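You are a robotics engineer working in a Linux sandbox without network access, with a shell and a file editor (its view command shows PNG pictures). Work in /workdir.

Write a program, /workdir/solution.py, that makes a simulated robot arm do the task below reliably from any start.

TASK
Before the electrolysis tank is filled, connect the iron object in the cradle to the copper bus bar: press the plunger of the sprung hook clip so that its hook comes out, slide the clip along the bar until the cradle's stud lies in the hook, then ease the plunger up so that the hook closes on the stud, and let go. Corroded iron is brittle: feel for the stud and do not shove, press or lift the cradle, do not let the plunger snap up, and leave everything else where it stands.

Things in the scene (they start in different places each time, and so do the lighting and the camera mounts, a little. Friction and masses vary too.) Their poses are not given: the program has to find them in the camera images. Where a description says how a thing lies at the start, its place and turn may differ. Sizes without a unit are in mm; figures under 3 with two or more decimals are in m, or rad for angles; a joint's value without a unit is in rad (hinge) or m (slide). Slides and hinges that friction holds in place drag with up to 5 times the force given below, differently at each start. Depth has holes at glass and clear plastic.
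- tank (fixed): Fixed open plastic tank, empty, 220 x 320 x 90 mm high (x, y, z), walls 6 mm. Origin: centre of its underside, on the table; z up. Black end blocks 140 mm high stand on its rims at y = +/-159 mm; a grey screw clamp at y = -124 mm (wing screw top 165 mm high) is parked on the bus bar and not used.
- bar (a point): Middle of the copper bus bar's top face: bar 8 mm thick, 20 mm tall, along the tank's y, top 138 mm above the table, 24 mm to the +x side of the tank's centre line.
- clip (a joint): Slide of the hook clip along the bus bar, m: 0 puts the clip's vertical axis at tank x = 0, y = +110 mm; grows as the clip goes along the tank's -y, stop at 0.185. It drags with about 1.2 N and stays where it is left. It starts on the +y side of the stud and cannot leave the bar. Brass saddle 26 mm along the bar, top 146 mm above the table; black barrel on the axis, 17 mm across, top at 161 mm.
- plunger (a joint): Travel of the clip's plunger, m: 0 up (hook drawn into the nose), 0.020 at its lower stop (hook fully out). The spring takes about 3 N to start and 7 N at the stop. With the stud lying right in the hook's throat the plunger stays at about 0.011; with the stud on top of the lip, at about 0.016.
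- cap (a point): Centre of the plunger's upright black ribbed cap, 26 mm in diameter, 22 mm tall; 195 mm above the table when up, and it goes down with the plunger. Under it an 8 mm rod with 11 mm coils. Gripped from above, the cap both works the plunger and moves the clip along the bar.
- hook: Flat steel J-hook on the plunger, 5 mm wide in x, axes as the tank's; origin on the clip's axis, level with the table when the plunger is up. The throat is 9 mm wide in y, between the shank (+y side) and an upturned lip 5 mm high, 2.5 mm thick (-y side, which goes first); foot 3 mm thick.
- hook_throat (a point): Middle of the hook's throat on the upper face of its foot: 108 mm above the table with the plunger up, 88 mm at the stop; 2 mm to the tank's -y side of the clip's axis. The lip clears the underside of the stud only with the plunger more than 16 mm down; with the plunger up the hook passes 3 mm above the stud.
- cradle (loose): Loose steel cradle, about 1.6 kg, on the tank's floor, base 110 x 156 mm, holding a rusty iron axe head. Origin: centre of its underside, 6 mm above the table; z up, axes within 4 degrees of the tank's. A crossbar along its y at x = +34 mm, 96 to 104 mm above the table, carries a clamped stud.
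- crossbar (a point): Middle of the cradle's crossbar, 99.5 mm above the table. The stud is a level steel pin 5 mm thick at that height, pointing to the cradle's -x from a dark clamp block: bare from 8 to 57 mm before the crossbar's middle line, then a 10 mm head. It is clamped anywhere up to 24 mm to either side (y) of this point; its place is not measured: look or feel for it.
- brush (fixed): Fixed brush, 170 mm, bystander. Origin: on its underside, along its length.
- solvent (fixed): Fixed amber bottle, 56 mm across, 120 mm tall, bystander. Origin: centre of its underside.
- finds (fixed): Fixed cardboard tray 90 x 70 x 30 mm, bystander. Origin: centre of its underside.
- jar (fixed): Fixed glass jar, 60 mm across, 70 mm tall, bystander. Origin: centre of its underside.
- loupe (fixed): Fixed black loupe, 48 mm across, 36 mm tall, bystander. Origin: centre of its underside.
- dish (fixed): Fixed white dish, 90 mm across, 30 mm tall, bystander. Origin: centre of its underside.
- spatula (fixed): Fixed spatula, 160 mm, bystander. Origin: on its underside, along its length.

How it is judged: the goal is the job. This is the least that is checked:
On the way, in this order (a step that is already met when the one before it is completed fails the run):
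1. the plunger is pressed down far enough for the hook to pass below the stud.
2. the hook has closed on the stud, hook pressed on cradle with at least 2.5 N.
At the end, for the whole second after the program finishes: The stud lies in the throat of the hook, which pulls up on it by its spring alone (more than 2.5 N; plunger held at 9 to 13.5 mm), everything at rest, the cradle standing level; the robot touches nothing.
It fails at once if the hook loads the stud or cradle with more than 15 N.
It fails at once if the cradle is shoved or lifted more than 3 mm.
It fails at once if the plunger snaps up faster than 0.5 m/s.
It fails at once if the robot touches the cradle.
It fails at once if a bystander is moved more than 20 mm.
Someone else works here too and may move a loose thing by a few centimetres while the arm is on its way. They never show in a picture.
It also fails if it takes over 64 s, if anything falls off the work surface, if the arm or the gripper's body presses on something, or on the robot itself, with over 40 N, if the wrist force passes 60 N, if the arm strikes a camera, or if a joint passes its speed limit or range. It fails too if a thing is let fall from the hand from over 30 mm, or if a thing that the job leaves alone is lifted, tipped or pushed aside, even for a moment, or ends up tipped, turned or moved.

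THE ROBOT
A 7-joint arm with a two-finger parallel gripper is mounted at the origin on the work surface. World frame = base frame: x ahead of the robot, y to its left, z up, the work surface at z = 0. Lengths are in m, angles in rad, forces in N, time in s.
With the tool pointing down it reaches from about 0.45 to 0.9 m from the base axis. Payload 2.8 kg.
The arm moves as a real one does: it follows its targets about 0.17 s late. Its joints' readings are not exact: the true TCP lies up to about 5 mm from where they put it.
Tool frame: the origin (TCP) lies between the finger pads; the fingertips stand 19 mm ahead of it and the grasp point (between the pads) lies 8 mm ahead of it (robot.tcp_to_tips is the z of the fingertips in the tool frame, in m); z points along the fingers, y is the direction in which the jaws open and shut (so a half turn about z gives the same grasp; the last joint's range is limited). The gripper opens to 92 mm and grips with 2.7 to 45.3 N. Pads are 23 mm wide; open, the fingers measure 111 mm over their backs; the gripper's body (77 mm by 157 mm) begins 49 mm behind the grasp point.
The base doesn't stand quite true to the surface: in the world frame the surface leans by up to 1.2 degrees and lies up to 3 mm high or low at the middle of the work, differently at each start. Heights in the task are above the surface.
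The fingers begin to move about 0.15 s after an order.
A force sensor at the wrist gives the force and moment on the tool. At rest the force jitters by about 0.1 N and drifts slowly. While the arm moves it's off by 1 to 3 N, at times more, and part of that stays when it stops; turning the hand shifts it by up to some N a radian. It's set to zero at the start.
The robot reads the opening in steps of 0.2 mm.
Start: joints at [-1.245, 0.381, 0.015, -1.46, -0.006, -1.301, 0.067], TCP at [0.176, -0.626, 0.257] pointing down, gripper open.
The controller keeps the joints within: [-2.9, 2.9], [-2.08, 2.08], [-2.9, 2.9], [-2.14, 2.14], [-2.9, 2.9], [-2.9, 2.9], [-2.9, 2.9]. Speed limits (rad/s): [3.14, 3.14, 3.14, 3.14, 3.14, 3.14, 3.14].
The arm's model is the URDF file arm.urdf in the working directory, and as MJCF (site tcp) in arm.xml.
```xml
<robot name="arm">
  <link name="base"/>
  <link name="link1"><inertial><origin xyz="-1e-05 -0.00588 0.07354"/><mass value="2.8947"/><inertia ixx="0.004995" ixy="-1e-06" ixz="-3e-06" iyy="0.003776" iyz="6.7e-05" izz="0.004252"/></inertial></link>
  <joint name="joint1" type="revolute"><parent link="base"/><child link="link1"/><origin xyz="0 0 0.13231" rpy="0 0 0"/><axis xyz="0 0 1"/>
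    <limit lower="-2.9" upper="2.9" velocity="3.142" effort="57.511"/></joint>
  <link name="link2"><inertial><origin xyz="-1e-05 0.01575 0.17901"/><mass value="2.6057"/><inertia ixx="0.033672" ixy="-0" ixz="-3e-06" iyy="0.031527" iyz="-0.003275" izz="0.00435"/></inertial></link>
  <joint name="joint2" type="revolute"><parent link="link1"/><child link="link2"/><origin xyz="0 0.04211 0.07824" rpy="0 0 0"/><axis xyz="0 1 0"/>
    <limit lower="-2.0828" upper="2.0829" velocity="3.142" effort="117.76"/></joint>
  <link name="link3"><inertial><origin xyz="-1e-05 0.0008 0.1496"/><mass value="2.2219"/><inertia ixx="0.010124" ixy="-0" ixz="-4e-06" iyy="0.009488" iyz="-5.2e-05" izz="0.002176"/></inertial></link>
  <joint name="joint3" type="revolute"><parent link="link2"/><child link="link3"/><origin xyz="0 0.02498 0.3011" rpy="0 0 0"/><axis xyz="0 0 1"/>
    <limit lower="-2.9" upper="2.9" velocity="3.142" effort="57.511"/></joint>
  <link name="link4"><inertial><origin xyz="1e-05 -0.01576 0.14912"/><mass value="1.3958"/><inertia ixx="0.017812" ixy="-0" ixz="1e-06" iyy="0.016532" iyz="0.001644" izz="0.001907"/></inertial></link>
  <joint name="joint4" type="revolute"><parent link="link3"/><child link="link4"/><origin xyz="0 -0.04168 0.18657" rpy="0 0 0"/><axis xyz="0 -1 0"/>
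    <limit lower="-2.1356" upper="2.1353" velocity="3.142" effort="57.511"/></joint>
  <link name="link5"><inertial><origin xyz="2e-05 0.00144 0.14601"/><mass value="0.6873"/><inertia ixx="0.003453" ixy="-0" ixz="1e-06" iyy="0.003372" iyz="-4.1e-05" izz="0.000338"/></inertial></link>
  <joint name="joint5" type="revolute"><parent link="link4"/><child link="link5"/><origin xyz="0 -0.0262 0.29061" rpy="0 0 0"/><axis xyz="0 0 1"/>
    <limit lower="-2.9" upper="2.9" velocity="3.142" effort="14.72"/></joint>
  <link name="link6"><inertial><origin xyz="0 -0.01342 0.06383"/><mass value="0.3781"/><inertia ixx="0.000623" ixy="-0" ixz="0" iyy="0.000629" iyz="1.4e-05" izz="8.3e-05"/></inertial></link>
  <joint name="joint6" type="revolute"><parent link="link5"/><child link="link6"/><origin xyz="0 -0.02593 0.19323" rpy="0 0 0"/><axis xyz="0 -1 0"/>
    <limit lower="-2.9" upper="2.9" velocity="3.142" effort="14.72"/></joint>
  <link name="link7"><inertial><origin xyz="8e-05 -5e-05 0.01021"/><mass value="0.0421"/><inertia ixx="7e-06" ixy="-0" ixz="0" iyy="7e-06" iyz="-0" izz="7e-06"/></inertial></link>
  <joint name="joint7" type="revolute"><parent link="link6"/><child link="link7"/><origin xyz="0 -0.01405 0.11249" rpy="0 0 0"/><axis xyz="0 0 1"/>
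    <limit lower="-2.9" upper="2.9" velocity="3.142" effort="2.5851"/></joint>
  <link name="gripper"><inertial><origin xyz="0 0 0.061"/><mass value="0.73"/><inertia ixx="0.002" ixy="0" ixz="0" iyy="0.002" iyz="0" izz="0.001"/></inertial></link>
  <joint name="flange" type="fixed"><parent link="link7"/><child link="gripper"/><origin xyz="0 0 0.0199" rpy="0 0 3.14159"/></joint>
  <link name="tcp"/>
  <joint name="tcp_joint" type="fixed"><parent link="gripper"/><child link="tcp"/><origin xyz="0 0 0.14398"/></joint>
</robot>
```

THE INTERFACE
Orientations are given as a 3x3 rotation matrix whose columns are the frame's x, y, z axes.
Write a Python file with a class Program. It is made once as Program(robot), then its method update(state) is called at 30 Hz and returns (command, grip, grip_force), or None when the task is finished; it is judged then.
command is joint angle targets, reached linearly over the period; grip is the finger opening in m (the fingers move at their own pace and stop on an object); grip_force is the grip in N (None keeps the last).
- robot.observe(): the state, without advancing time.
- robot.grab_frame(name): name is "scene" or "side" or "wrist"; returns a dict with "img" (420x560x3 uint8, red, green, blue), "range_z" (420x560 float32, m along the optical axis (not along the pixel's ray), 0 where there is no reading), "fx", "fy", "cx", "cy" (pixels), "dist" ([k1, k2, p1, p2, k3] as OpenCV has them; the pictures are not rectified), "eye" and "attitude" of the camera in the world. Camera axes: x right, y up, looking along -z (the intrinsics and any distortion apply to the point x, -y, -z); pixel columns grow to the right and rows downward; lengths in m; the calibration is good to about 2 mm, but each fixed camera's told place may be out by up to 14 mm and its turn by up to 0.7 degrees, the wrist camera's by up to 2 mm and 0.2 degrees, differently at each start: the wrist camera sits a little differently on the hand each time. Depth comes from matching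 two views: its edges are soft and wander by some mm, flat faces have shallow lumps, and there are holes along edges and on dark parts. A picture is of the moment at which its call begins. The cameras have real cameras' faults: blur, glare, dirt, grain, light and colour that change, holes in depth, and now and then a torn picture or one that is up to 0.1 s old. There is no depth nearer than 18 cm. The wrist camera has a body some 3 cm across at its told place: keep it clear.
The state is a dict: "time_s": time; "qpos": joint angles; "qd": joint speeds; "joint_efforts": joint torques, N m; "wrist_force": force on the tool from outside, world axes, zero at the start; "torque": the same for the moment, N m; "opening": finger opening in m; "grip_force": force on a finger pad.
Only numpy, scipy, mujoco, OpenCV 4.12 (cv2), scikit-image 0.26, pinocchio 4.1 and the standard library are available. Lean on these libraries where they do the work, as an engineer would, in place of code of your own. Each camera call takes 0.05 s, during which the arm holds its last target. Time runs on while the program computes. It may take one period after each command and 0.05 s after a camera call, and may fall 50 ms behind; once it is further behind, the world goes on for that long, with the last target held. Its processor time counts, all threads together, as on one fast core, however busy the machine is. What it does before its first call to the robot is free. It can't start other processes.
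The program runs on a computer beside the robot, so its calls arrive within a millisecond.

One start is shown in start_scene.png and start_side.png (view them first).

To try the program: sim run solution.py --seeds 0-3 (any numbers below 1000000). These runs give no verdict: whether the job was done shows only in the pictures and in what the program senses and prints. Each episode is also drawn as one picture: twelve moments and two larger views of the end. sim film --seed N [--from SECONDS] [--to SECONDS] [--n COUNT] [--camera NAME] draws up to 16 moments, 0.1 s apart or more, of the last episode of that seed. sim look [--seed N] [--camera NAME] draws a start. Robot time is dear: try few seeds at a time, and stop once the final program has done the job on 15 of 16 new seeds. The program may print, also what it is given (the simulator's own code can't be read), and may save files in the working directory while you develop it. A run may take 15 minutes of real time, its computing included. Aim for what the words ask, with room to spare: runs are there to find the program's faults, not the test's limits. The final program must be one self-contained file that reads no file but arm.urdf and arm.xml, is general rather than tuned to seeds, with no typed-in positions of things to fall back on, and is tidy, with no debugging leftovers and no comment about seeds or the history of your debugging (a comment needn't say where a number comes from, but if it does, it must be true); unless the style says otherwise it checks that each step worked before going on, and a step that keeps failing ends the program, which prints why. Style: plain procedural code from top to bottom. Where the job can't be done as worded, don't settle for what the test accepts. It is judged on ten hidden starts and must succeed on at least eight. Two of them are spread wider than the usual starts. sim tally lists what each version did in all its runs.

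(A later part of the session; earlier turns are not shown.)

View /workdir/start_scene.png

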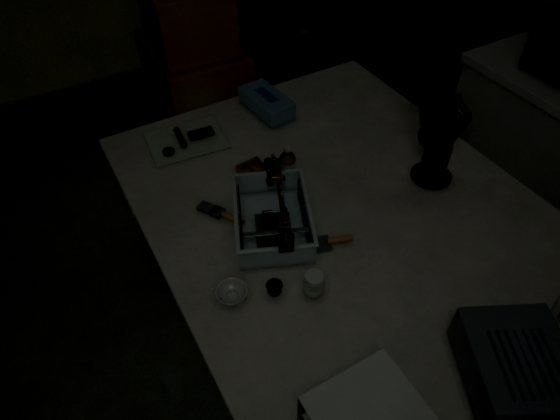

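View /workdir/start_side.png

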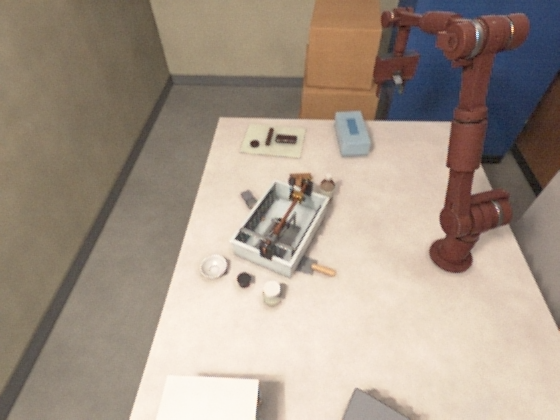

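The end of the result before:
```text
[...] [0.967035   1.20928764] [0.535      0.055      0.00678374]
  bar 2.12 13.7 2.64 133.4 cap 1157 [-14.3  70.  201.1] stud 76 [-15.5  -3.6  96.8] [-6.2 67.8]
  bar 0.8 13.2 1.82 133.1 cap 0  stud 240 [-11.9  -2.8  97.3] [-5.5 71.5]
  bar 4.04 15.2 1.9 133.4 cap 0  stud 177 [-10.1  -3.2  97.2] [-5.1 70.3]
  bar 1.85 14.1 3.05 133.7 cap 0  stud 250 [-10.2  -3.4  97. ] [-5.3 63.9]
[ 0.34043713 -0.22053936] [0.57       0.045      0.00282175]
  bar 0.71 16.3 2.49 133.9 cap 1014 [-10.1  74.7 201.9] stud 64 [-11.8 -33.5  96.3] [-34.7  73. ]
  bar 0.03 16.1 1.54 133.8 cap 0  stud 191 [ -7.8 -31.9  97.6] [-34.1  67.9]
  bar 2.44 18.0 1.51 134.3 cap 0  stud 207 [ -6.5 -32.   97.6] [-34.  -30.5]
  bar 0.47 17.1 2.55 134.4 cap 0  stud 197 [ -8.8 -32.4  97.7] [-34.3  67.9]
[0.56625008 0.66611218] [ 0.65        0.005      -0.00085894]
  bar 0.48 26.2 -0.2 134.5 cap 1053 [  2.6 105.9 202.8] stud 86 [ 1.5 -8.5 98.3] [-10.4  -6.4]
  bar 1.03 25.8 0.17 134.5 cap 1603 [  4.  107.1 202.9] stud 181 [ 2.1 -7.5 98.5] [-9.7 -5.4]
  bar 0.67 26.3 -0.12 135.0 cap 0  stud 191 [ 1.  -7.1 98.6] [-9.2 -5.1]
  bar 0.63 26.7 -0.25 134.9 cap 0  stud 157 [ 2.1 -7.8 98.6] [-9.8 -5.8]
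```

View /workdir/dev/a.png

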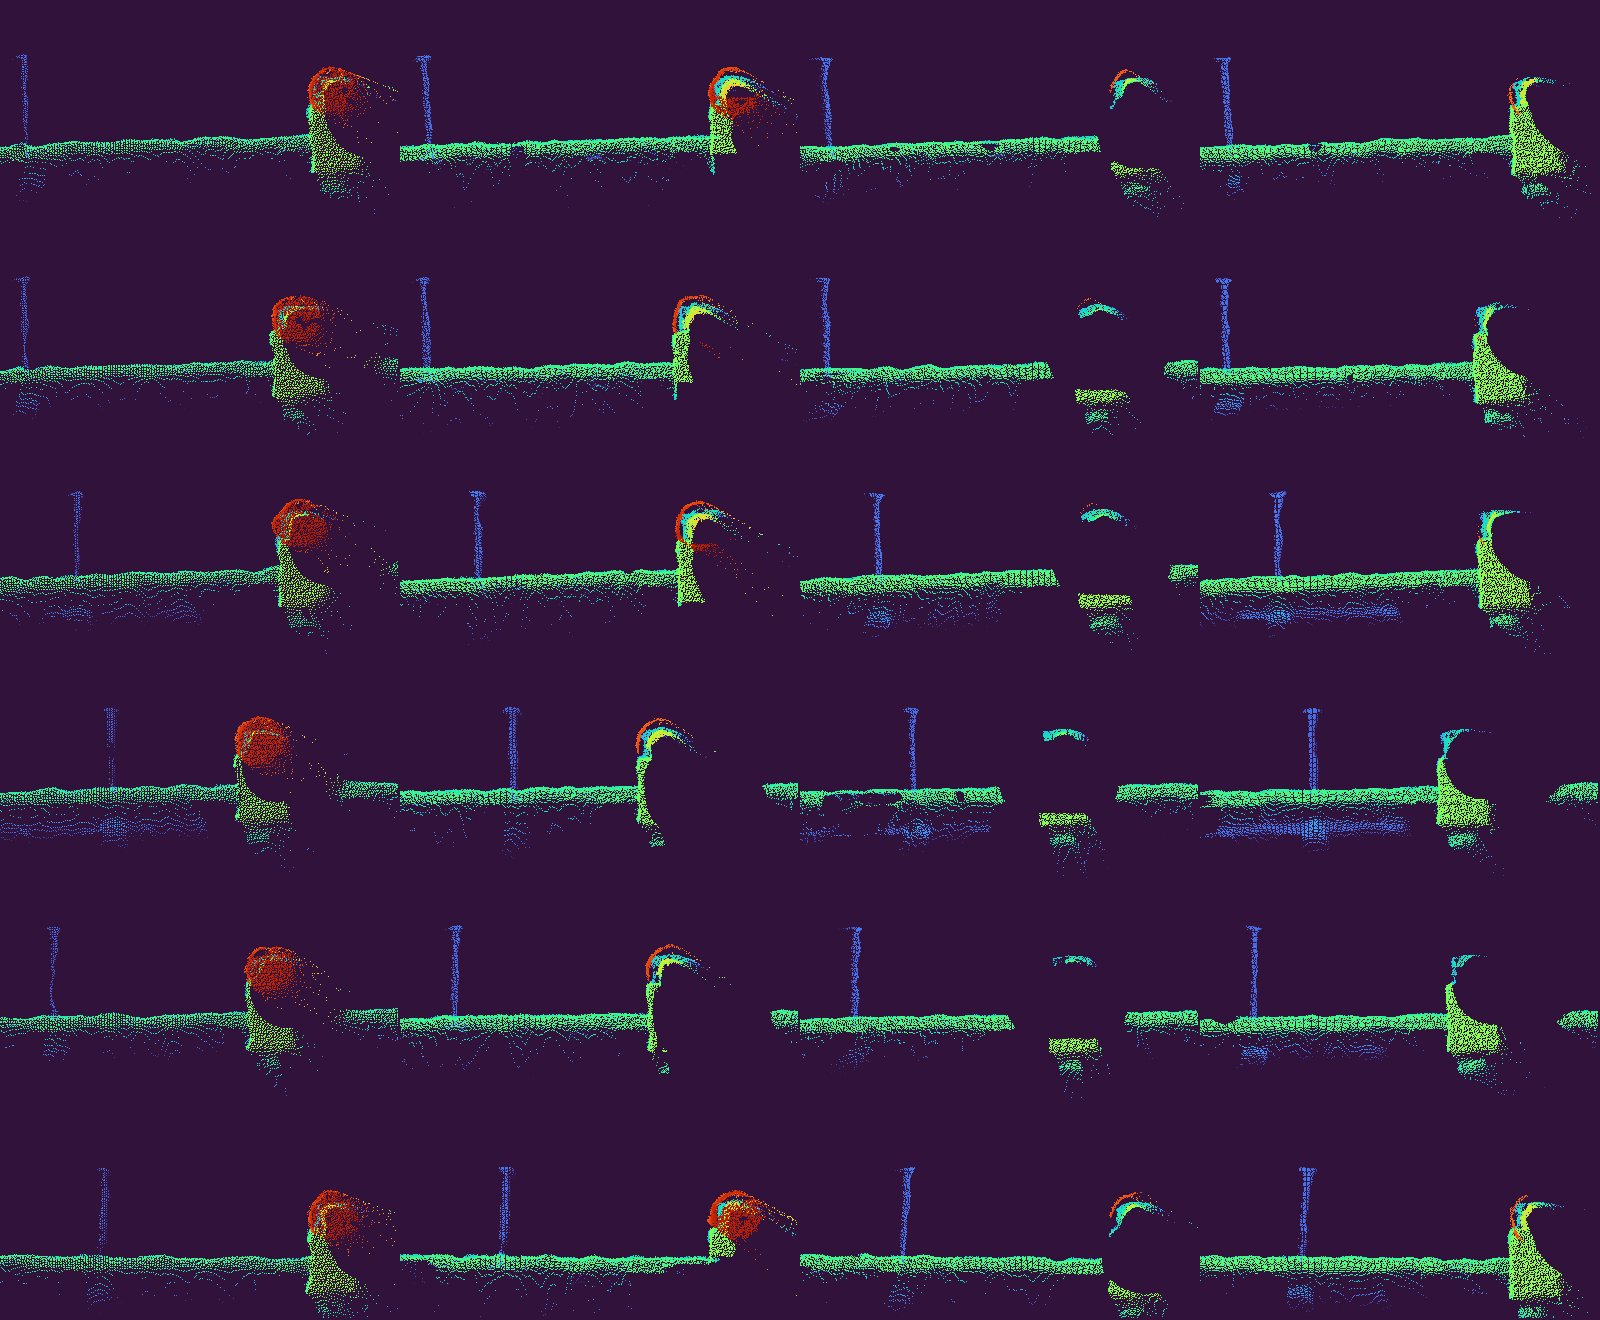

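```bash
cd /workdir; cat > solution.py <<'E'
"""Hook the bus bar's sprung clip onto the cradle's stud.

The fixed cameras find the tank, the wrist camera finds the bar, the cap and the
stud, and the wrist force tells the plunger's stop, the stud and the seated hook.
Steps that take time are generators which yield one command per control period.
Lengths are in m; "tank axes" are x across the bar, y along it and z up.
"""
from collections import deque
from types import SimpleNamespace

import cv2
import mujoco
import numpy as np
from scipy.spatial.transform import Rotation

cv2.setNumThreads(1)

DT = 1 / 30
MODEL = mujoco.MjModel.from_xml_path("arm.xml")
DATA = mujoco.MjData(MODEL)

# The scene, from the task's description.
RIM_X, RIM_Y = 0.107, 0.157     # middle of the tank's walls
BAR_X, BAR_TOP = 0.024, 0.138
CAP_RADIUS, CAP_TOP, CAP_MIDDLE = 0.013, 0.206, 0.195
STUD_HEIGHT = 0.0995
STROKE = 0.020
GRASP_AHEAD = 0.008             # grasp point ahead of the TCP

# Jaws along the bar, wrist camera on the side to which the stud points.
HAND_IN_TANK = np.diag([-1.0, 1.0, -1.0])
OPEN, GRIP_FORCE = 0.060, 35.0
MAP_CELL = 0.008


class Failure(Exception):
    """A step did not work; the text says why."""


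# ---------------------------------------------------------------- kinematics

def tool_pose(q):
    DATA.qpos[:] = q
    mujoco.mj_kinematics(MODEL, DATA)
    return DATA.site_xpos[0].copy(), DATA.site_xmat[0].reshape(3, 3).copy()


def solve_ik(q, position, rotation):
    """Joint angles near q for a tool pose; the redundant third joint is held."""
    q = q.copy()
    jac = np.zeros((6, 7))
    for _ in range(60):
        p, r = tool_pose(q)
        error = np.r_[position - p, Rotation.from_matrix(rotation @ r.T).as_rotvec()]
        if np.abs(error).max() < 1e-6:
            break
        mujoco.mj_comPos(MODEL, DATA)
        mujoco.mj_jacSite(MODEL, DATA, jac[:3], jac[3:], 0)
        jac[:, 2] = 0
        step = jac.T @ np.linalg.solve(jac @ jac.T + 1e-5 * np.eye(6), error)
        q += step / max(1, np.abs(step).max() / 0.2)
    if np.abs(error).max() > 1e-3 or (np.abs(q) > MODEL.jnt_range[:, 1] - 0.02).any():
        raise Failure(f"the arm cannot reach {position.round(3)}")
    return q


def tank_frame(centre, yaw, plane):
    """Frame on the table plane z = a x + b y + c, at a centre (x, y) and a yaw."""
    z = np.r_[-plane[:2], 1.0]
    z /= np.linalg.norm(z)
    x = np.cross([-np.sin(yaw), np.cos(yaw), 0], z)
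    x /= np.linalg.norm(x)
    return SimpleNamespace(origin=np.r_[centre, plane @ np.r_[centre, 1]],
                           axes=np.c_[x, np.cross(z, x), z], yaw=yaw, plane=plane)


def in_tank(tank, points):
    return (points - tank.origin) @ tank.axes


def in_world(tank, points):
    return tank.origin + points @ tank.axes.T


# ---------------------------------------------------------------- perception

def depth_points(frame):
    """World points of all pixels that have a depth."""
    v, u = np.nonzero(frame["range_z"] > 0)
    if len(u) == 0:
        return np.zeros((0, 3))
    z = frame["range_z"][v, u]
    k = np.array([[frame["fx"], 0, frame["cx"]], [0, frame["fy"], frame["cy"]], [0, 0, 1]])
    ray = cv2.undistortPoints(np.c_[u, v].astype(np.float32)[:, None], k, frame["dist"])[:, 0]
    return np.c_[ray[:, 0] * z, -ray[:, 1] * z, -z] @ frame["attitude"].T + frame["eye"]


def within(points, low, high):
    return points[((points > low) & (points < high)).all(axis=1)]


def fit_table(points):
    """(a, b, c) of the plane z = a x + b y + c on which most low points lie."""
    points = points[np.abs(points[:, 2]) < 0.045][::7]
    if len(points) < 200:
        raise Failure("the table is not seen")
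    a = np.c_[points[:, :2], np.ones(len(points))]
    plane = np.array([0, 0, np.median(points[:, 2])])
    for band in (0.015, 0.008, 0.005, 0.003, 0.003):
        near = np.abs(a @ plane - points[:, 2]) < band
        plane = np.linalg.lstsq(a[near], points[near, 2], rcond=None)[0]
    return plane


def tank_templates(yaw):
    """Top views of the rim and of the off-centre bar, which tells the ends apart."""
    grid = np.arange(-28, 29) * MAP_CELL
    wx, wy = np.meshgrid(grid, grid, indexing="ij")
    x, y = np.cos(yaw) * wx + np.sin(yaw) * wy, np.cos(yaw) * wy - np.sin(yaw) * wx
    outside = np.maximum(np.abs(x) - RIM_X, np.abs(y) - RIM_Y)
    rim = np.exp(-(outside / 0.009) ** 2) - 0.4 * ((outside > 0.014) & (outside < 0.032))
    bar = np.exp(-((x - BAR_X) / 0.011) ** 2) * (np.abs(y) < 0.17)
    return np.dstack([rim, 2 * bar]).astype(np.float32)


YAWS = np.radians(np.arange(0, 360, 4))
TEMPLATES = [tank_templates(yaw) for yaw in YAWS]


def match_tank(frame):
    """Score (1 is a full match) and rough frame of the tank in a fixed camera's depth."""
    corner, shape = np.array([0.0, -0.72]), (146, 180)
    points = depth_points(frame)
    points = points[np.abs(np.hypot(points[:, 0], points[:, 1]) - 0.66) < 0.44]
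    cells = np.rint((points[:, :2] - corner) / MAP_CELL).astype(int)
    inside = ((cells >= 0) & (cells < shape)).all(axis=1)
    points, cells = points[inside], cells[inside]
    plane = fit_table(points)
    height = points[:, 2] - points[:, :2] @ plane[:2] - plane[2]
    occupied = np.zeros(shape + (2,), np.float32)
    for layer, (low, high) in enumerate(((0.07, 0.10), (0.115, 0.15))):
        i, j = cells[(height > low) & (height < high)].T
        occupied[i, j, layer] = 1
    peaks = [cv2.minMaxLoc(cv2.matchTemplate(occupied, t, cv2.TM_CCORR)) for t in TEMPLATES]
    best = np.argmax([peak[1] for peak in peaks])
    _, score, _, (j, i) = peaks[best]
    centre = corner + (np.array([i, j]) + len(TEMPLATES[0]) // 2) * MAP_CELL
    return score / TEMPLATES[best].clip(0).sum(), tank_frame(centre, YAWS[best], plane)


def refine_tank(tank, points):
    """The tank's frame, corrected by a wrist view of the table and the bar."""
    local = in_tank(tank, points)
    beside = (np.abs(local[:, 0]) > RIM_X + 0.025) | (np.abs(local[:, 1]) > RIM_Y + 0.025)
    tank = tank_frame(tank.origin[:2], tank.yaw, fit_table(points[beside]))
    bar = within(in_tank(tank, points), (BAR_X - 0.04, -0.09, BAR_TOP - 0.008),
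                 (BAR_X + 0.04, 0.045, BAR_TOP + 0.008))
    if len(bar) < 300:
        raise Failure("the bus bar is not seen")
    line = np.array([0, np.median(bar[:, 0])])
    for band in (0.015, 0.008, 0.006, 0.006):
        near = np.abs(np.polyval(line, bar[:, 1]) - bar[:, 0]) < band
        line = np.polyfit(bar[near, 1], bar[near, 0], 1)
    if near.mean() < 0.6 or np.ptp(bar[near, 1]) < 0.1:
        raise Failure("the bus bar is not where the tank's outline puts it")
    centre = in_world(tank, np.array([line[1] - BAR_X, 0, 0]))[:2]
    return tank_frame(centre, tank.yaw - np.arctan(line[0]), tank.plane)


def find_cap(tank, points):
    """Middle of the cap's top face, in the tank's frame."""
    top = within(in_tank(tank, points), (-0.025, -0.09, CAP_TOP - 0.012),
                 (0.025, 0.15, CAP_TOP + 0.012))
    if len(top) < 150:
        raise Failure("the plunger's cap is not seen")
    centre = np.median(top, axis=0)
    top = top[(np.linalg.norm(top - centre, axis=1) < CAP_RADIUS + 0.007)
              & (top[:, 2] > centre[2] - 0.003)]
    return np.r_[np.percentile(top[:, :2], (3, 97), axis=0).mean(axis=0), np.median(top[:, 2])]


def find_stud(tank, points, cap):
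    """The y at which the stud crosses the hook's path, in the tank's frame."""
    pin = within(in_tank(tank, points), (cap[0] - 0.016, -0.09, STUD_HEIGHT - 0.007),
                 (cap[0] + 0.010, cap[1] - 0.016, STUD_HEIGHT + 0.008))
    counts = (np.abs(pin[:, 1, None] - pin[::5, 1]) < 0.003).sum(axis=0)
    if len(pin) == 0 or counts.max() < 25:
        raise Failure("the stud is not seen")
    pin = pin[np.abs(pin[:, 1] - pin[::5, 1][counts.argmax()]) < 0.005]
    if np.ptp(pin[:, 0]) < 0.012:
        raise Failure("the stud is not seen across the hook's path")
    return np.median(pin[:, 1])


# -------------------------------------------------------------------- motion

def tick(arm):
    yield arm.q, arm.grip, GRIP_FORCE


def hold(arm, seconds):
    for _ in range(round(seconds / DT)):
        yield from tick(arm)


def ease(seconds):
    """Minimum-jerk progress from 0 to 1, one value for each control period."""
    u = np.linspace(0, 1, round(seconds / DT) + 1)[1:]
    return u ** 3 * (10 - 15 * u + 6 * u ** 2)


def aim(arm, tank, target):
    arm.target = np.array(target, float)
    arm.q = solve_ik(arm.q, in_world(tank, arm.target), tank.axes @ HAND_IN_TANK)


def swing(arm, tank, target):
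    """Free move in joint space to a TCP position in the tank's frame."""
    start = arm.q
    aim(arm, tank, target)
    change = arm.q - start
    for s in ease(0.8 + 1.4 * np.abs(change).max()):
        arm.q = start + s * change
        yield from tick(arm)
    yield from hold(arm, 0.5)


def glide(arm, tank, change, seconds):
    start = arm.target
    for s in ease(seconds):
        aim(arm, tank, start + s * np.array(change))
        yield from tick(arm)
E
cat > dev/probe2.py <<'E'
exec(open('/workdir/solution.py').read())
import pickle,time
def job(arm):
    r=arm.robot
    m=[match_tank(r.grab_frame(n)) for n in('scene','side')]
    print([(round(s,2),t.origin.round(3),round(t.yaw,2)) for s,t in m])
    tank=max(m,key=lambda x:x[0])[1]
    yield from swing(arm,tank,(.02,.02,.33))
    P=depth_points(r.grab_frame('wrist'))
    tank=refine_tank(tank,P);cap=find_cap(tank,P);print(tank.plane,tank.yaw,cap,find_stud(tank,P,cap))
    yield from swing(arm,tank,(.03,cap[1]+.0,.31))
    P=depth_points(r.grab_frame('wrist'))
    cap=find_cap(tank,P);stud=find_stud(tank,P,cap);print(cap,stud)
    yield from swing(arm,tank,(cap[0],cap[1],.24))
    arm.tank=tank
    arm.ph=1
    yield from glide(arm,tank,(0,0,cap[2]-.001-.24),1.2)
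    yield from hold(arm,.6)
    arm.grip=0
    yield from hold(arm,1.5)
    arm.fr.append(r.grab_frame('wrist'))
    F=lambda:arm.state['wrist_force']@tank.axes
    f0=F();z0=arm.target[2]
    yield from glide(arm,tank,(0,0,-.016),1.5)
    while F()[2]-f0[2]<10.5 and arm.target[2]>z0-.026:
        aim(arm,tank,arm.target+(0,0,-.003*DT));yield from tick(arm)
    yield from hold(arm,.5)
    yield from glide(arm,tank,(0,0,.0017),.5)
    yield from hold(arm,.5)
    yield from glide(arm,tank,(0,stud+.025-arm.target[1],0),4)
    yield from hold(arm,.5)
    arm.fr.append(r.grab_frame('wrist'))
    stud=find_stud(tank,depth_points(arm.fr[-1]),arm.target);print(stud)
    fs=[]
    while arm.target[1]>stud-.004:
        aim(arm,tank,arm.target+(0,-.004*DT,0));yield from tick(arm)
        fs.append(F()[1])
        if arm.target[1]<stud+.008 and fs[-1]-np.median(fs[-45:])>2: break
    print('contact',arm.target[1]-stud)
    yield from hold(arm,.6)
    arm.fr.append(r.grab_frame('wrist'))
    yield from glide(arm,tank,(0,.003,0),.8)
    yield from hold(arm,.6)
    arm.fr.append(r.grab_frame('wrist'))
    z1=arm.target[2]
    while F()[2]-f0[2]>1 and arm.target[2]<z1+.012:
        aim(arm,tank,arm.target+(0,0,.003*DT));yield from tick(arm)
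    yield from hold(arm,.6)
    arm.grip=OPEN
    yield from hold(arm,1.)
    arm.fr.append(r.grab_frame('wrist'))
    yield from glide(arm,tank,(0,0,.11),1.5)
    yield from hold(arm,.5)
    arm.fr.append(r.grab_frame('wrist'))
    print('end cap',find_cap(tank,depth_points(arm.fr[-1])))
    pickle.dump((tank,arm.log,arm.fr,cap,stud),open('/workdir/dev/p2_%d.pkl'%time.time_ns(),'wb'))
class Program:
    def __init__(s,robot):
        st=robot.observe()
        s.arm=SimpleNamespace(robot=robot,q=st['qpos'].copy(),grip=OPEN,ph=0,log=[],fr=[]);s.g=job(s.arm)
    def update(s,st):
        a=s.arm;a.state=st
        if a.ph: a.log.append(np.r_[st['time_s'],a.target,in_tank(a.tank,tool_pose(st['qpos'])[0]),st['wrist_force']@a.tank.axes,st['torque']@a.tank.axes,st['opening'],st['grip_force']])
        return next(s.g,None)
E
sim run dev/probe2.py --seeds 0-3; python3 -c "import matplotlib"
```

```text
seed 0: ran (38.71 s, 0.88 s of it while the program computed)
  peaks (forces smoothed over 0.04 s; joint_speed as a share of its limit): {'wrist_N': 12.17, 'joint_speed': 0.31}
  printed:
    [(np.float32(0.75), array([0.528, 0.056, 0.008]), np.float64(3.35)), (np.float32(0.74), array([ 0.536,  0.056, -0.006]), np.float64(3.35))]
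    [0.0018331  0.01714879 0.0011472 ] 3.3770842146254116 [0.00172442 0.07287082 0.20501636] -0.0023311313366482134
    [0.00094457 0.07324607 0.20539612] -0.0008344023827783268
    -0.0002358128705370539
    contact -0.004131922845574512
    end cap [0.00061202 0.00264276 0.19464254]
seed 1: ran (38.49 s, 0.86 s of it while the program computed)
  peaks (forces smoothed over 0.04 s; joint_speed as a share of its limit): {'wrist_N': 11.48, 'joint_speed': 0.29}
  printed:
    [(np.float32(0.76), array([ 0.576,  0.008, -0.017]), np.float64(3.63)), (np.float32(0.65), array([ 0.568,  0.008, -0.002]), np.float64(3.56))]
    [-0.01516257  0.00304408  0.00745446] 3.58449214923341 [0.00049092 0.07992829 0.20545731] -0.05611730822442086
    [0.00063548 0.08017229 0.20567604] -0.056175882619798764
    -0.05596155708752416
    contact -0.0036143255322744275
    end cap [-1.91190197e-04 -5.66428805e-02  1.94781957e-01]
seed 2: ran (38.16 s, 0.82 s of it while the program computed)
  peaks (forces smoothed over 0.04 s; joint_speed as a share of its limit): {'wrist_N': 12.07, 'joint_speed': 0.3}
  printed:
    [(np.float32(0.73), array([ 0.512,  0.   , -0.017]), np.float64(3.21)), (np.float32(0.62), array([ 0.536,  0.   , -0.011]), np.float64(3.21))]
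    [ 0.0072469   0.01487103 -0.00889708] 3.2316043098953675 [4.72794430e-06 9.02788584e-02 2.06720182e-01] -0.0213974709607646
    [-5.75984163e-05  9.03563716e-02  2.06903705e-01] -0.02084260270827401
    -0.02005137679258616
    contact -0.004057892582354415
    end cap [ 0.00075351 -0.01914637  0.19597208]
seed 3: ran (38.93 s, 0.99 s of it while the program computed)
  peaks (forces smoothed over 0.04 s; joint_speed as a share of its limit): {'wrist_N': 12.01, 'joint_speed': 0.31}
  printed:
    [(np.float32(0.73), array([ 0.552,  0.032, -0.004]), np.float64(3.28)), (np.float32(0.66), array([0.552, 0.04 , 0.007]), np.float64(3.28))]
    [ 0.02146142  0.01043378 -0.01621379] 3.288626481917888 [0.00162413 0.09814537 0.20583978] -0.055136620401091116
    [0.00151587 0.09845368 0.20615311] -0.05482643418202163
    -0.05444934190550914
    contact -0.004043758943178988
    end cap [ 0.00067461 -0.05522632  0.1951199 ]
seed 0 drawn, picture: /workdir/pics/film_16_0.png
seed 1 drawn, picture: /workdir/pics/film_16_1.png
seed 2 drawn, picture: /workdir/pics/film_16_2.png
seed 3 drawn, picture: /workdir/pics/film_16_3.png
4 run
Traceback (most recent call last):
  File "<string>", line 1, in <module>
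    import matplotlib
ModuleNotFoundError: No module named 'matplotlib'
```

```bash
cd /workdir; cat > dev/plot.py <<'E'
import numpy as np,pickle,glob,cv2,sys
def panel(t,ys,lo,hi,step,W=1700,H=220):
    im=np.full((H,W,3),255,np.uint8)
    for g in np.arange(lo,hi,step):
        y=int(H-(g-lo)/(hi-lo)*H);cv2.line(im,(0,y),(W,y),(225,)*3 if g else (120,)*3);cv2.putText(im,'%g'%g,(0,y),0,.35,(0,0,0))
    for s in range(int(t[0])+1,int(t[-1])+1):
        x=int((s-t[0])/(t[-1]-t[0])*W);cv2.line(im,(x,0),(x,H),(235,)*3);cv2.putText(im,str(s),(x,10),0,.35,(0,0,0))
    for y,c in zip(ys,[(0,0,255),(0,160,0),(255,0,0),(0,0,0),(200,0,200)]):
        cv2.polylines(im,[np.c_[(t-t[0])/(t[-1]-t[0])*W,H-(y-lo)/(hi-lo)*H].astype(np.int32)],False,c)
    im[-2:]=0
    return im
if __name__=='__main__':
  rows=[];ims=[]
  for p in sorted(glob.glob(sys.argv[1]))[-int(sys.argv[2]):]:
    tank,log,fr,cap,stud=pickle.load(open(p,'rb'));L=np.array(log);t=L[:,0]
    print(p,cap,stud)
    rows.append(panel(t,list((L[:,7:10]-L[50,7:10]).T)+[(L[:,3]-.2)*400+8],-8,14,2))
    rows.append(panel(t,list((L[:,4:7]-L[:,1:4]).T*1e3),-3,3,1,H=150))
    if fr: ims.append(np.hstack([cv2.resize(f['img'][90:330,200:440,::-1],None,fx=1.25,fy=1.25) for f in fr[-6:]]))
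  cv2.imwrite('dev/a.png',np.vstack(rows))
  if ims: cv2.imwrite('dev/b.png',np.vstack(ims))
E
python3 dev/plot.py 'dev/p2_*' 4
```

View /workdir/dev/a.png

View /workdir/dev/b.png

View /workdir/pics/film_16_0.png

```text
dev/p2_1799217394718318989.pkl [-5.75984163e-05  9.03563716e-02  2.06903705e-01] -0.02005137679258616
dev/p2_1799217397917541862.pkl [0.00094457 0.07324607 0.20539612] -0.0002358128705370539
dev/p2_1799217399114775527.pkl [0.00151587 0.09845368 0.20615311] -0.05444934190550914
dev/p2_1799217399190043088.pkl [0.00063548 0.08017229 0.20567604] -0.05596155708752416
```

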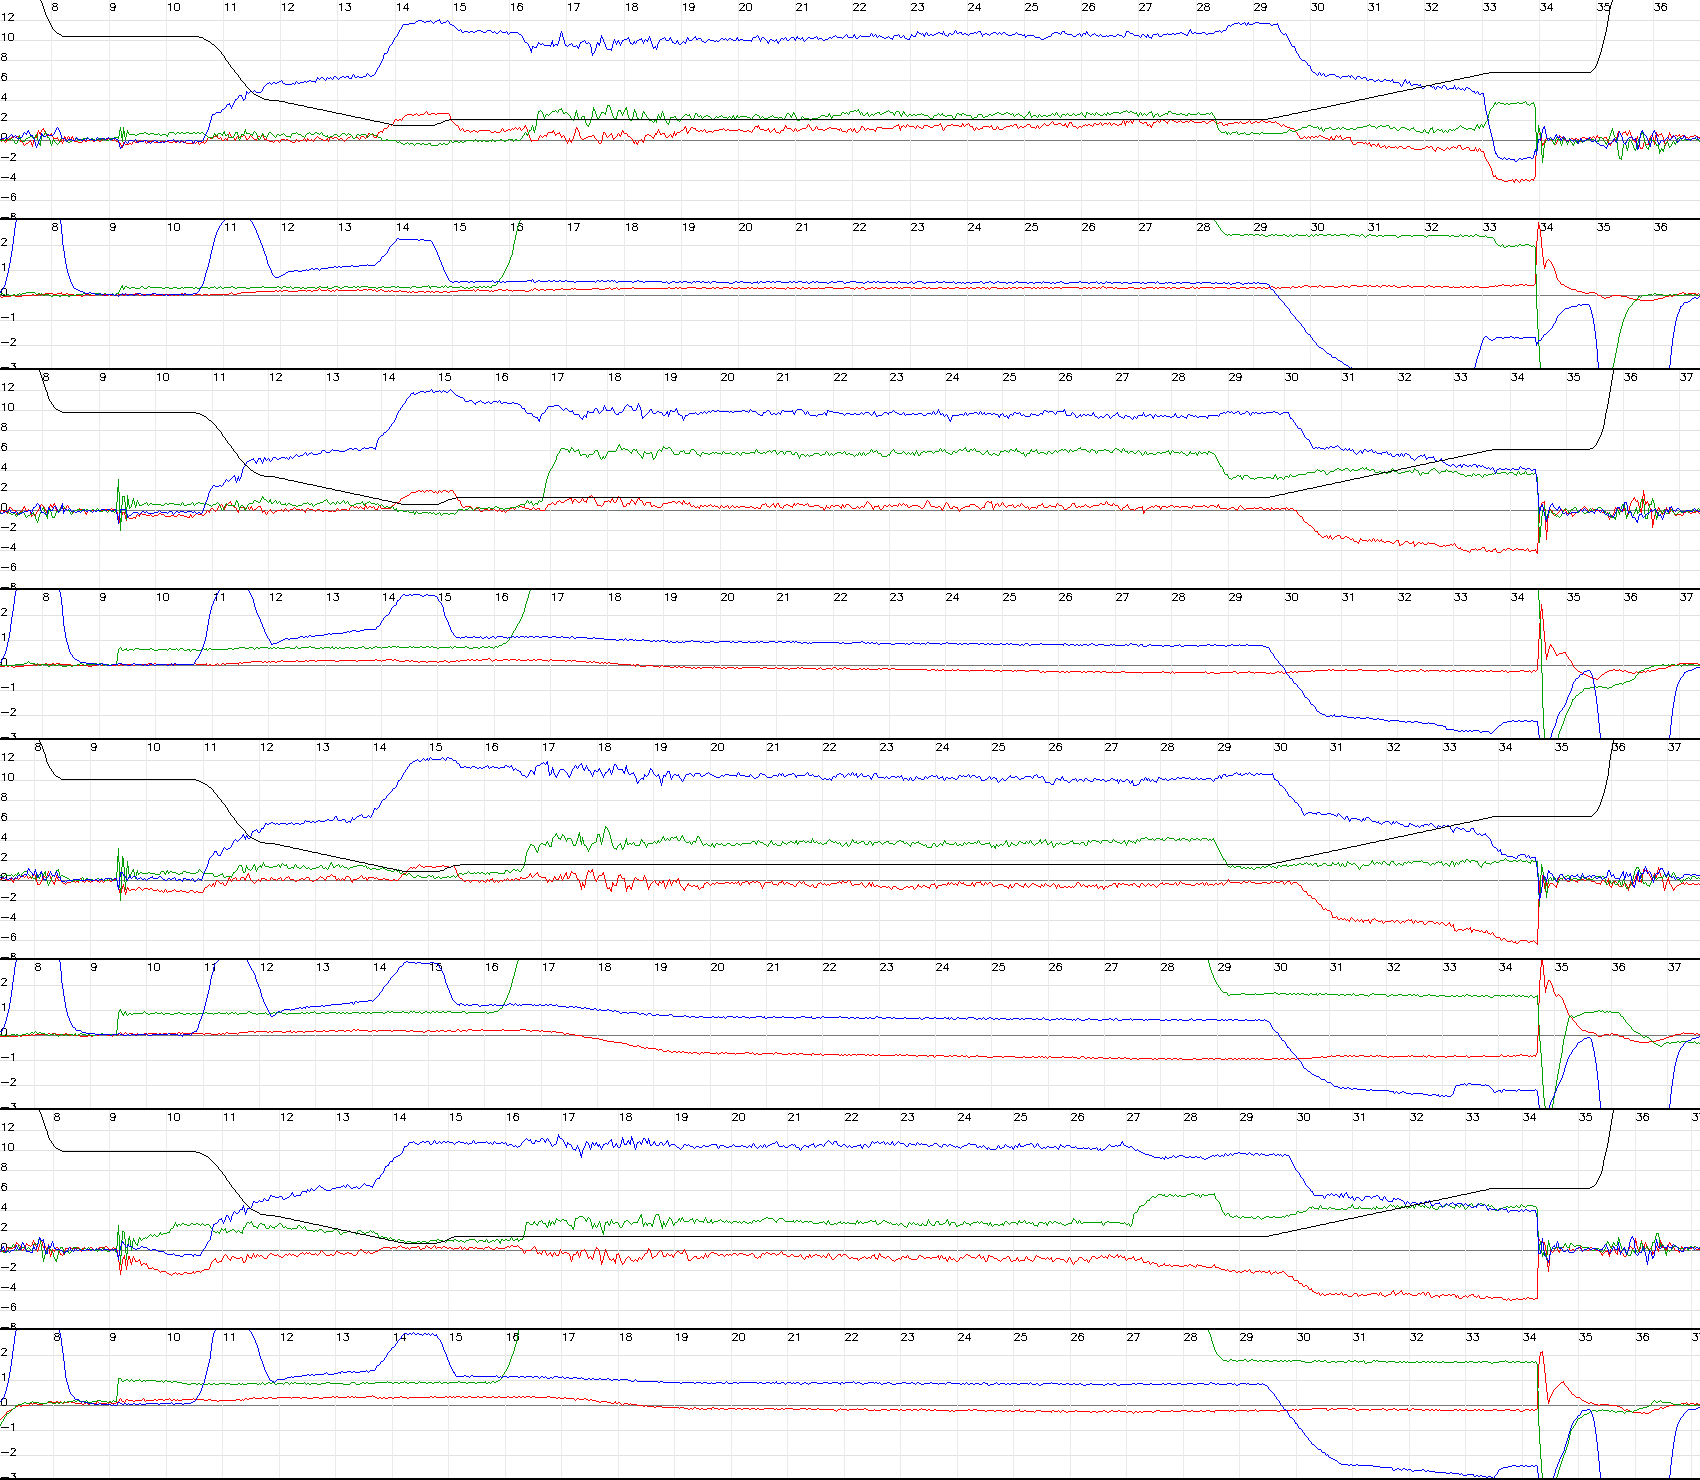

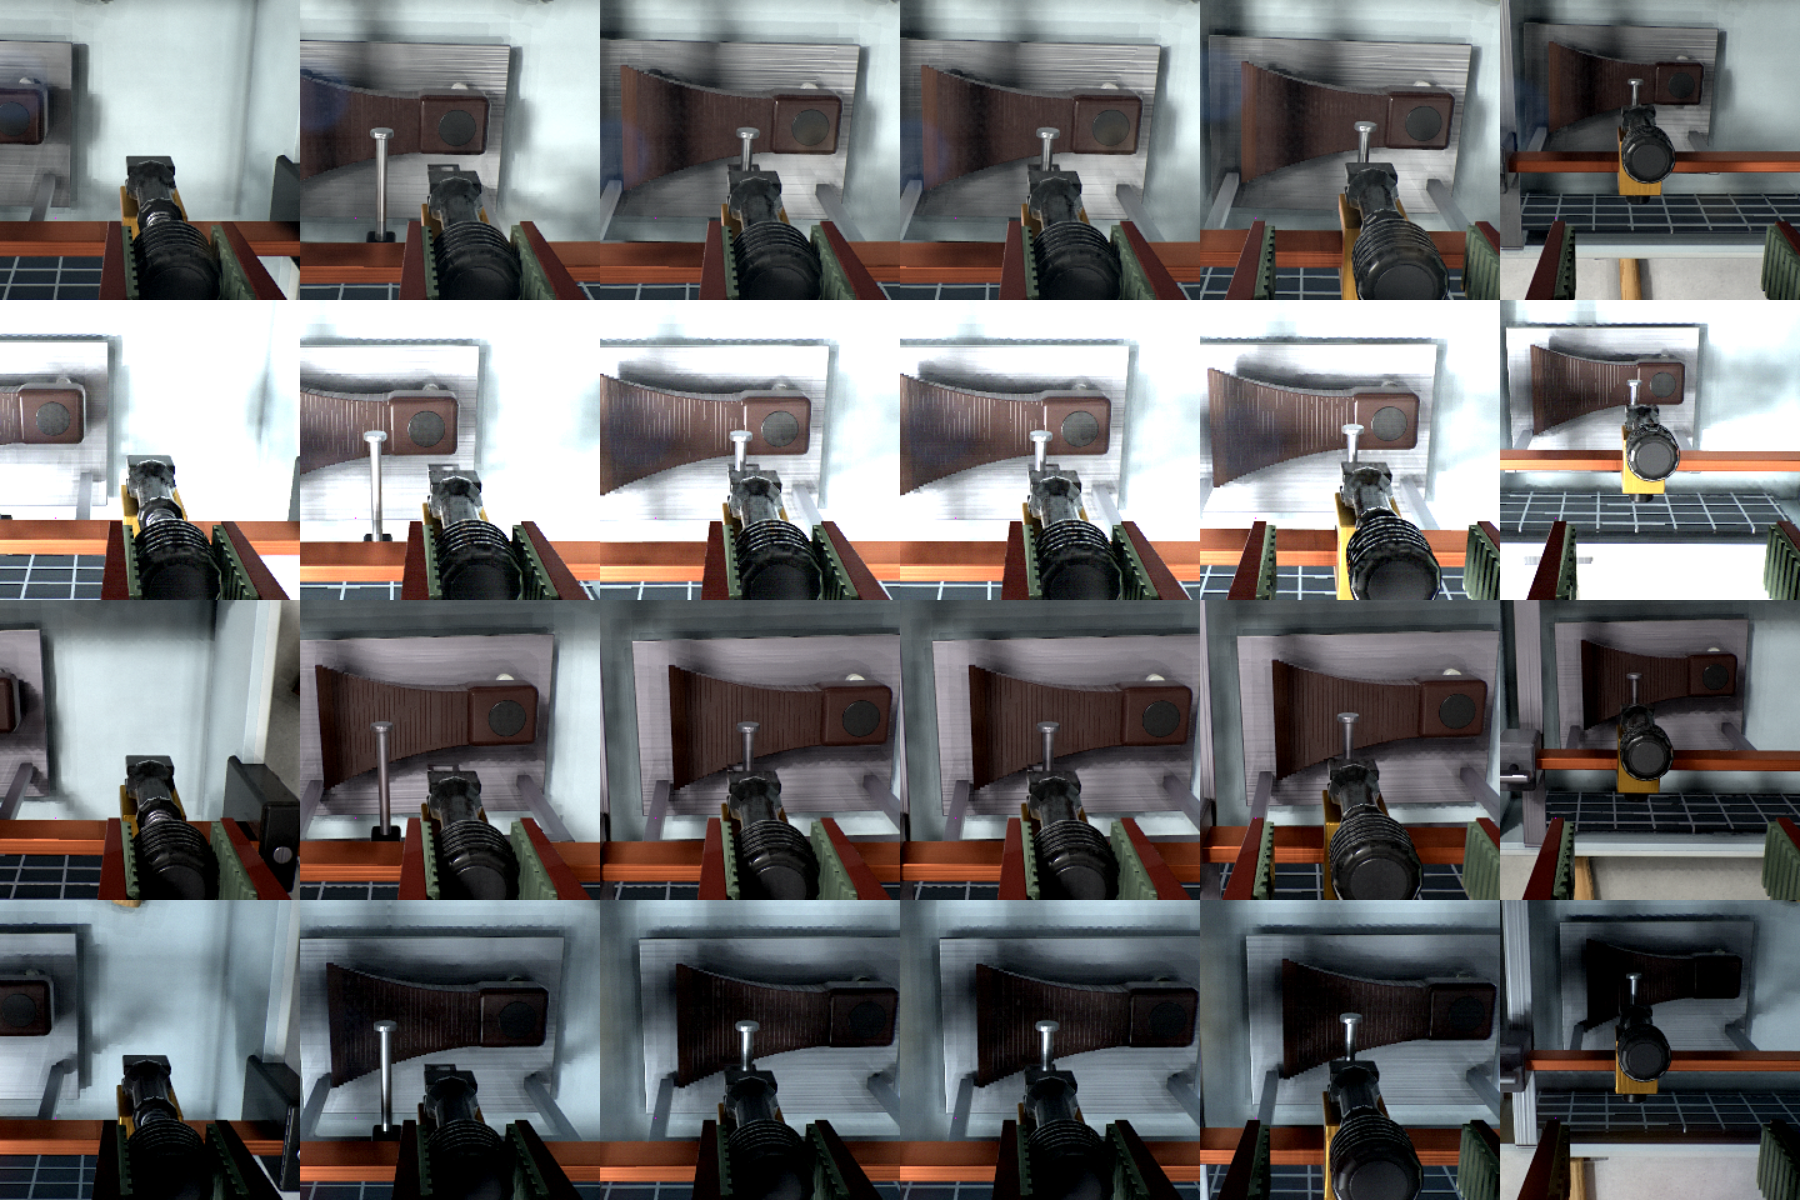

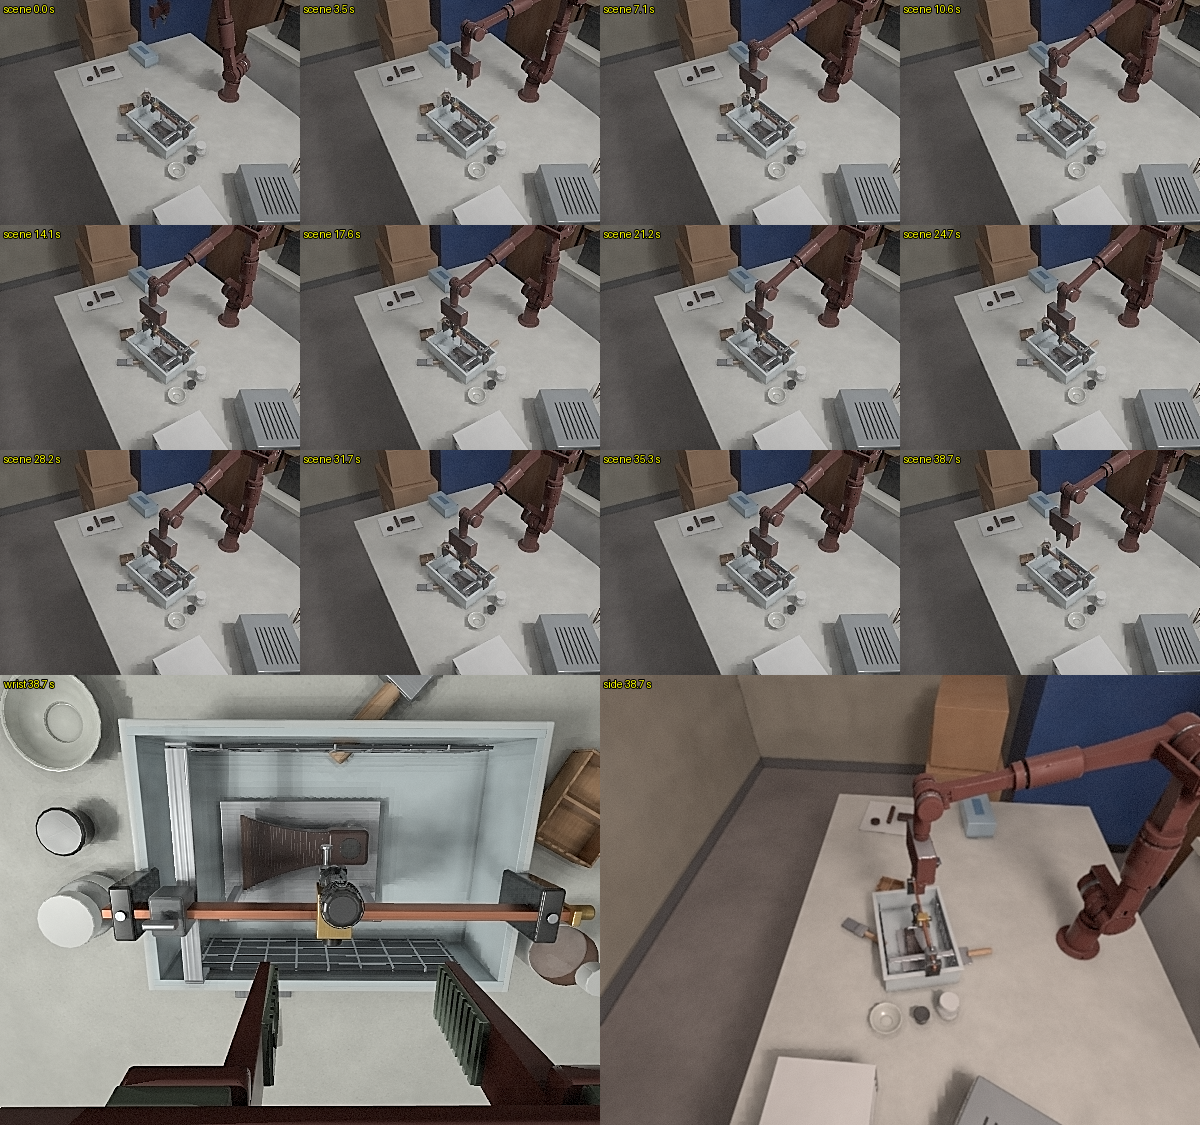

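```bash
cd /workdir; cat > dev/plot2.py <<'E'
from plot import *
rows=[]
for p in sorted(glob.glob(sys.argv[1]))[-int(sys.argv[2]):]:
    tank,log,fr,cap,stud=pickle.load(open(p,'rb'));L=np.array(log);t=L[:,0]
    rows.append(panel(t,list((L[:,4:7]-L[:,1:4]).T*1e3)+[(L[:,6]-L[50,6])*500,(L[:,5]-stud)*1e3],-12,12,2,H=300))
    rows.append(panel(t,list(L[:,10:13].T-L[50,10:13,None])+[L[:,13]*20,L[:,14]/50],-1,1.2,.5,H=100))
cv2.imwrite('dev/a.png',np.vstack(rows))
E
python3 dev/plot2.py 'dev/p2_*' 4
```

View /workdir/dev/a.png

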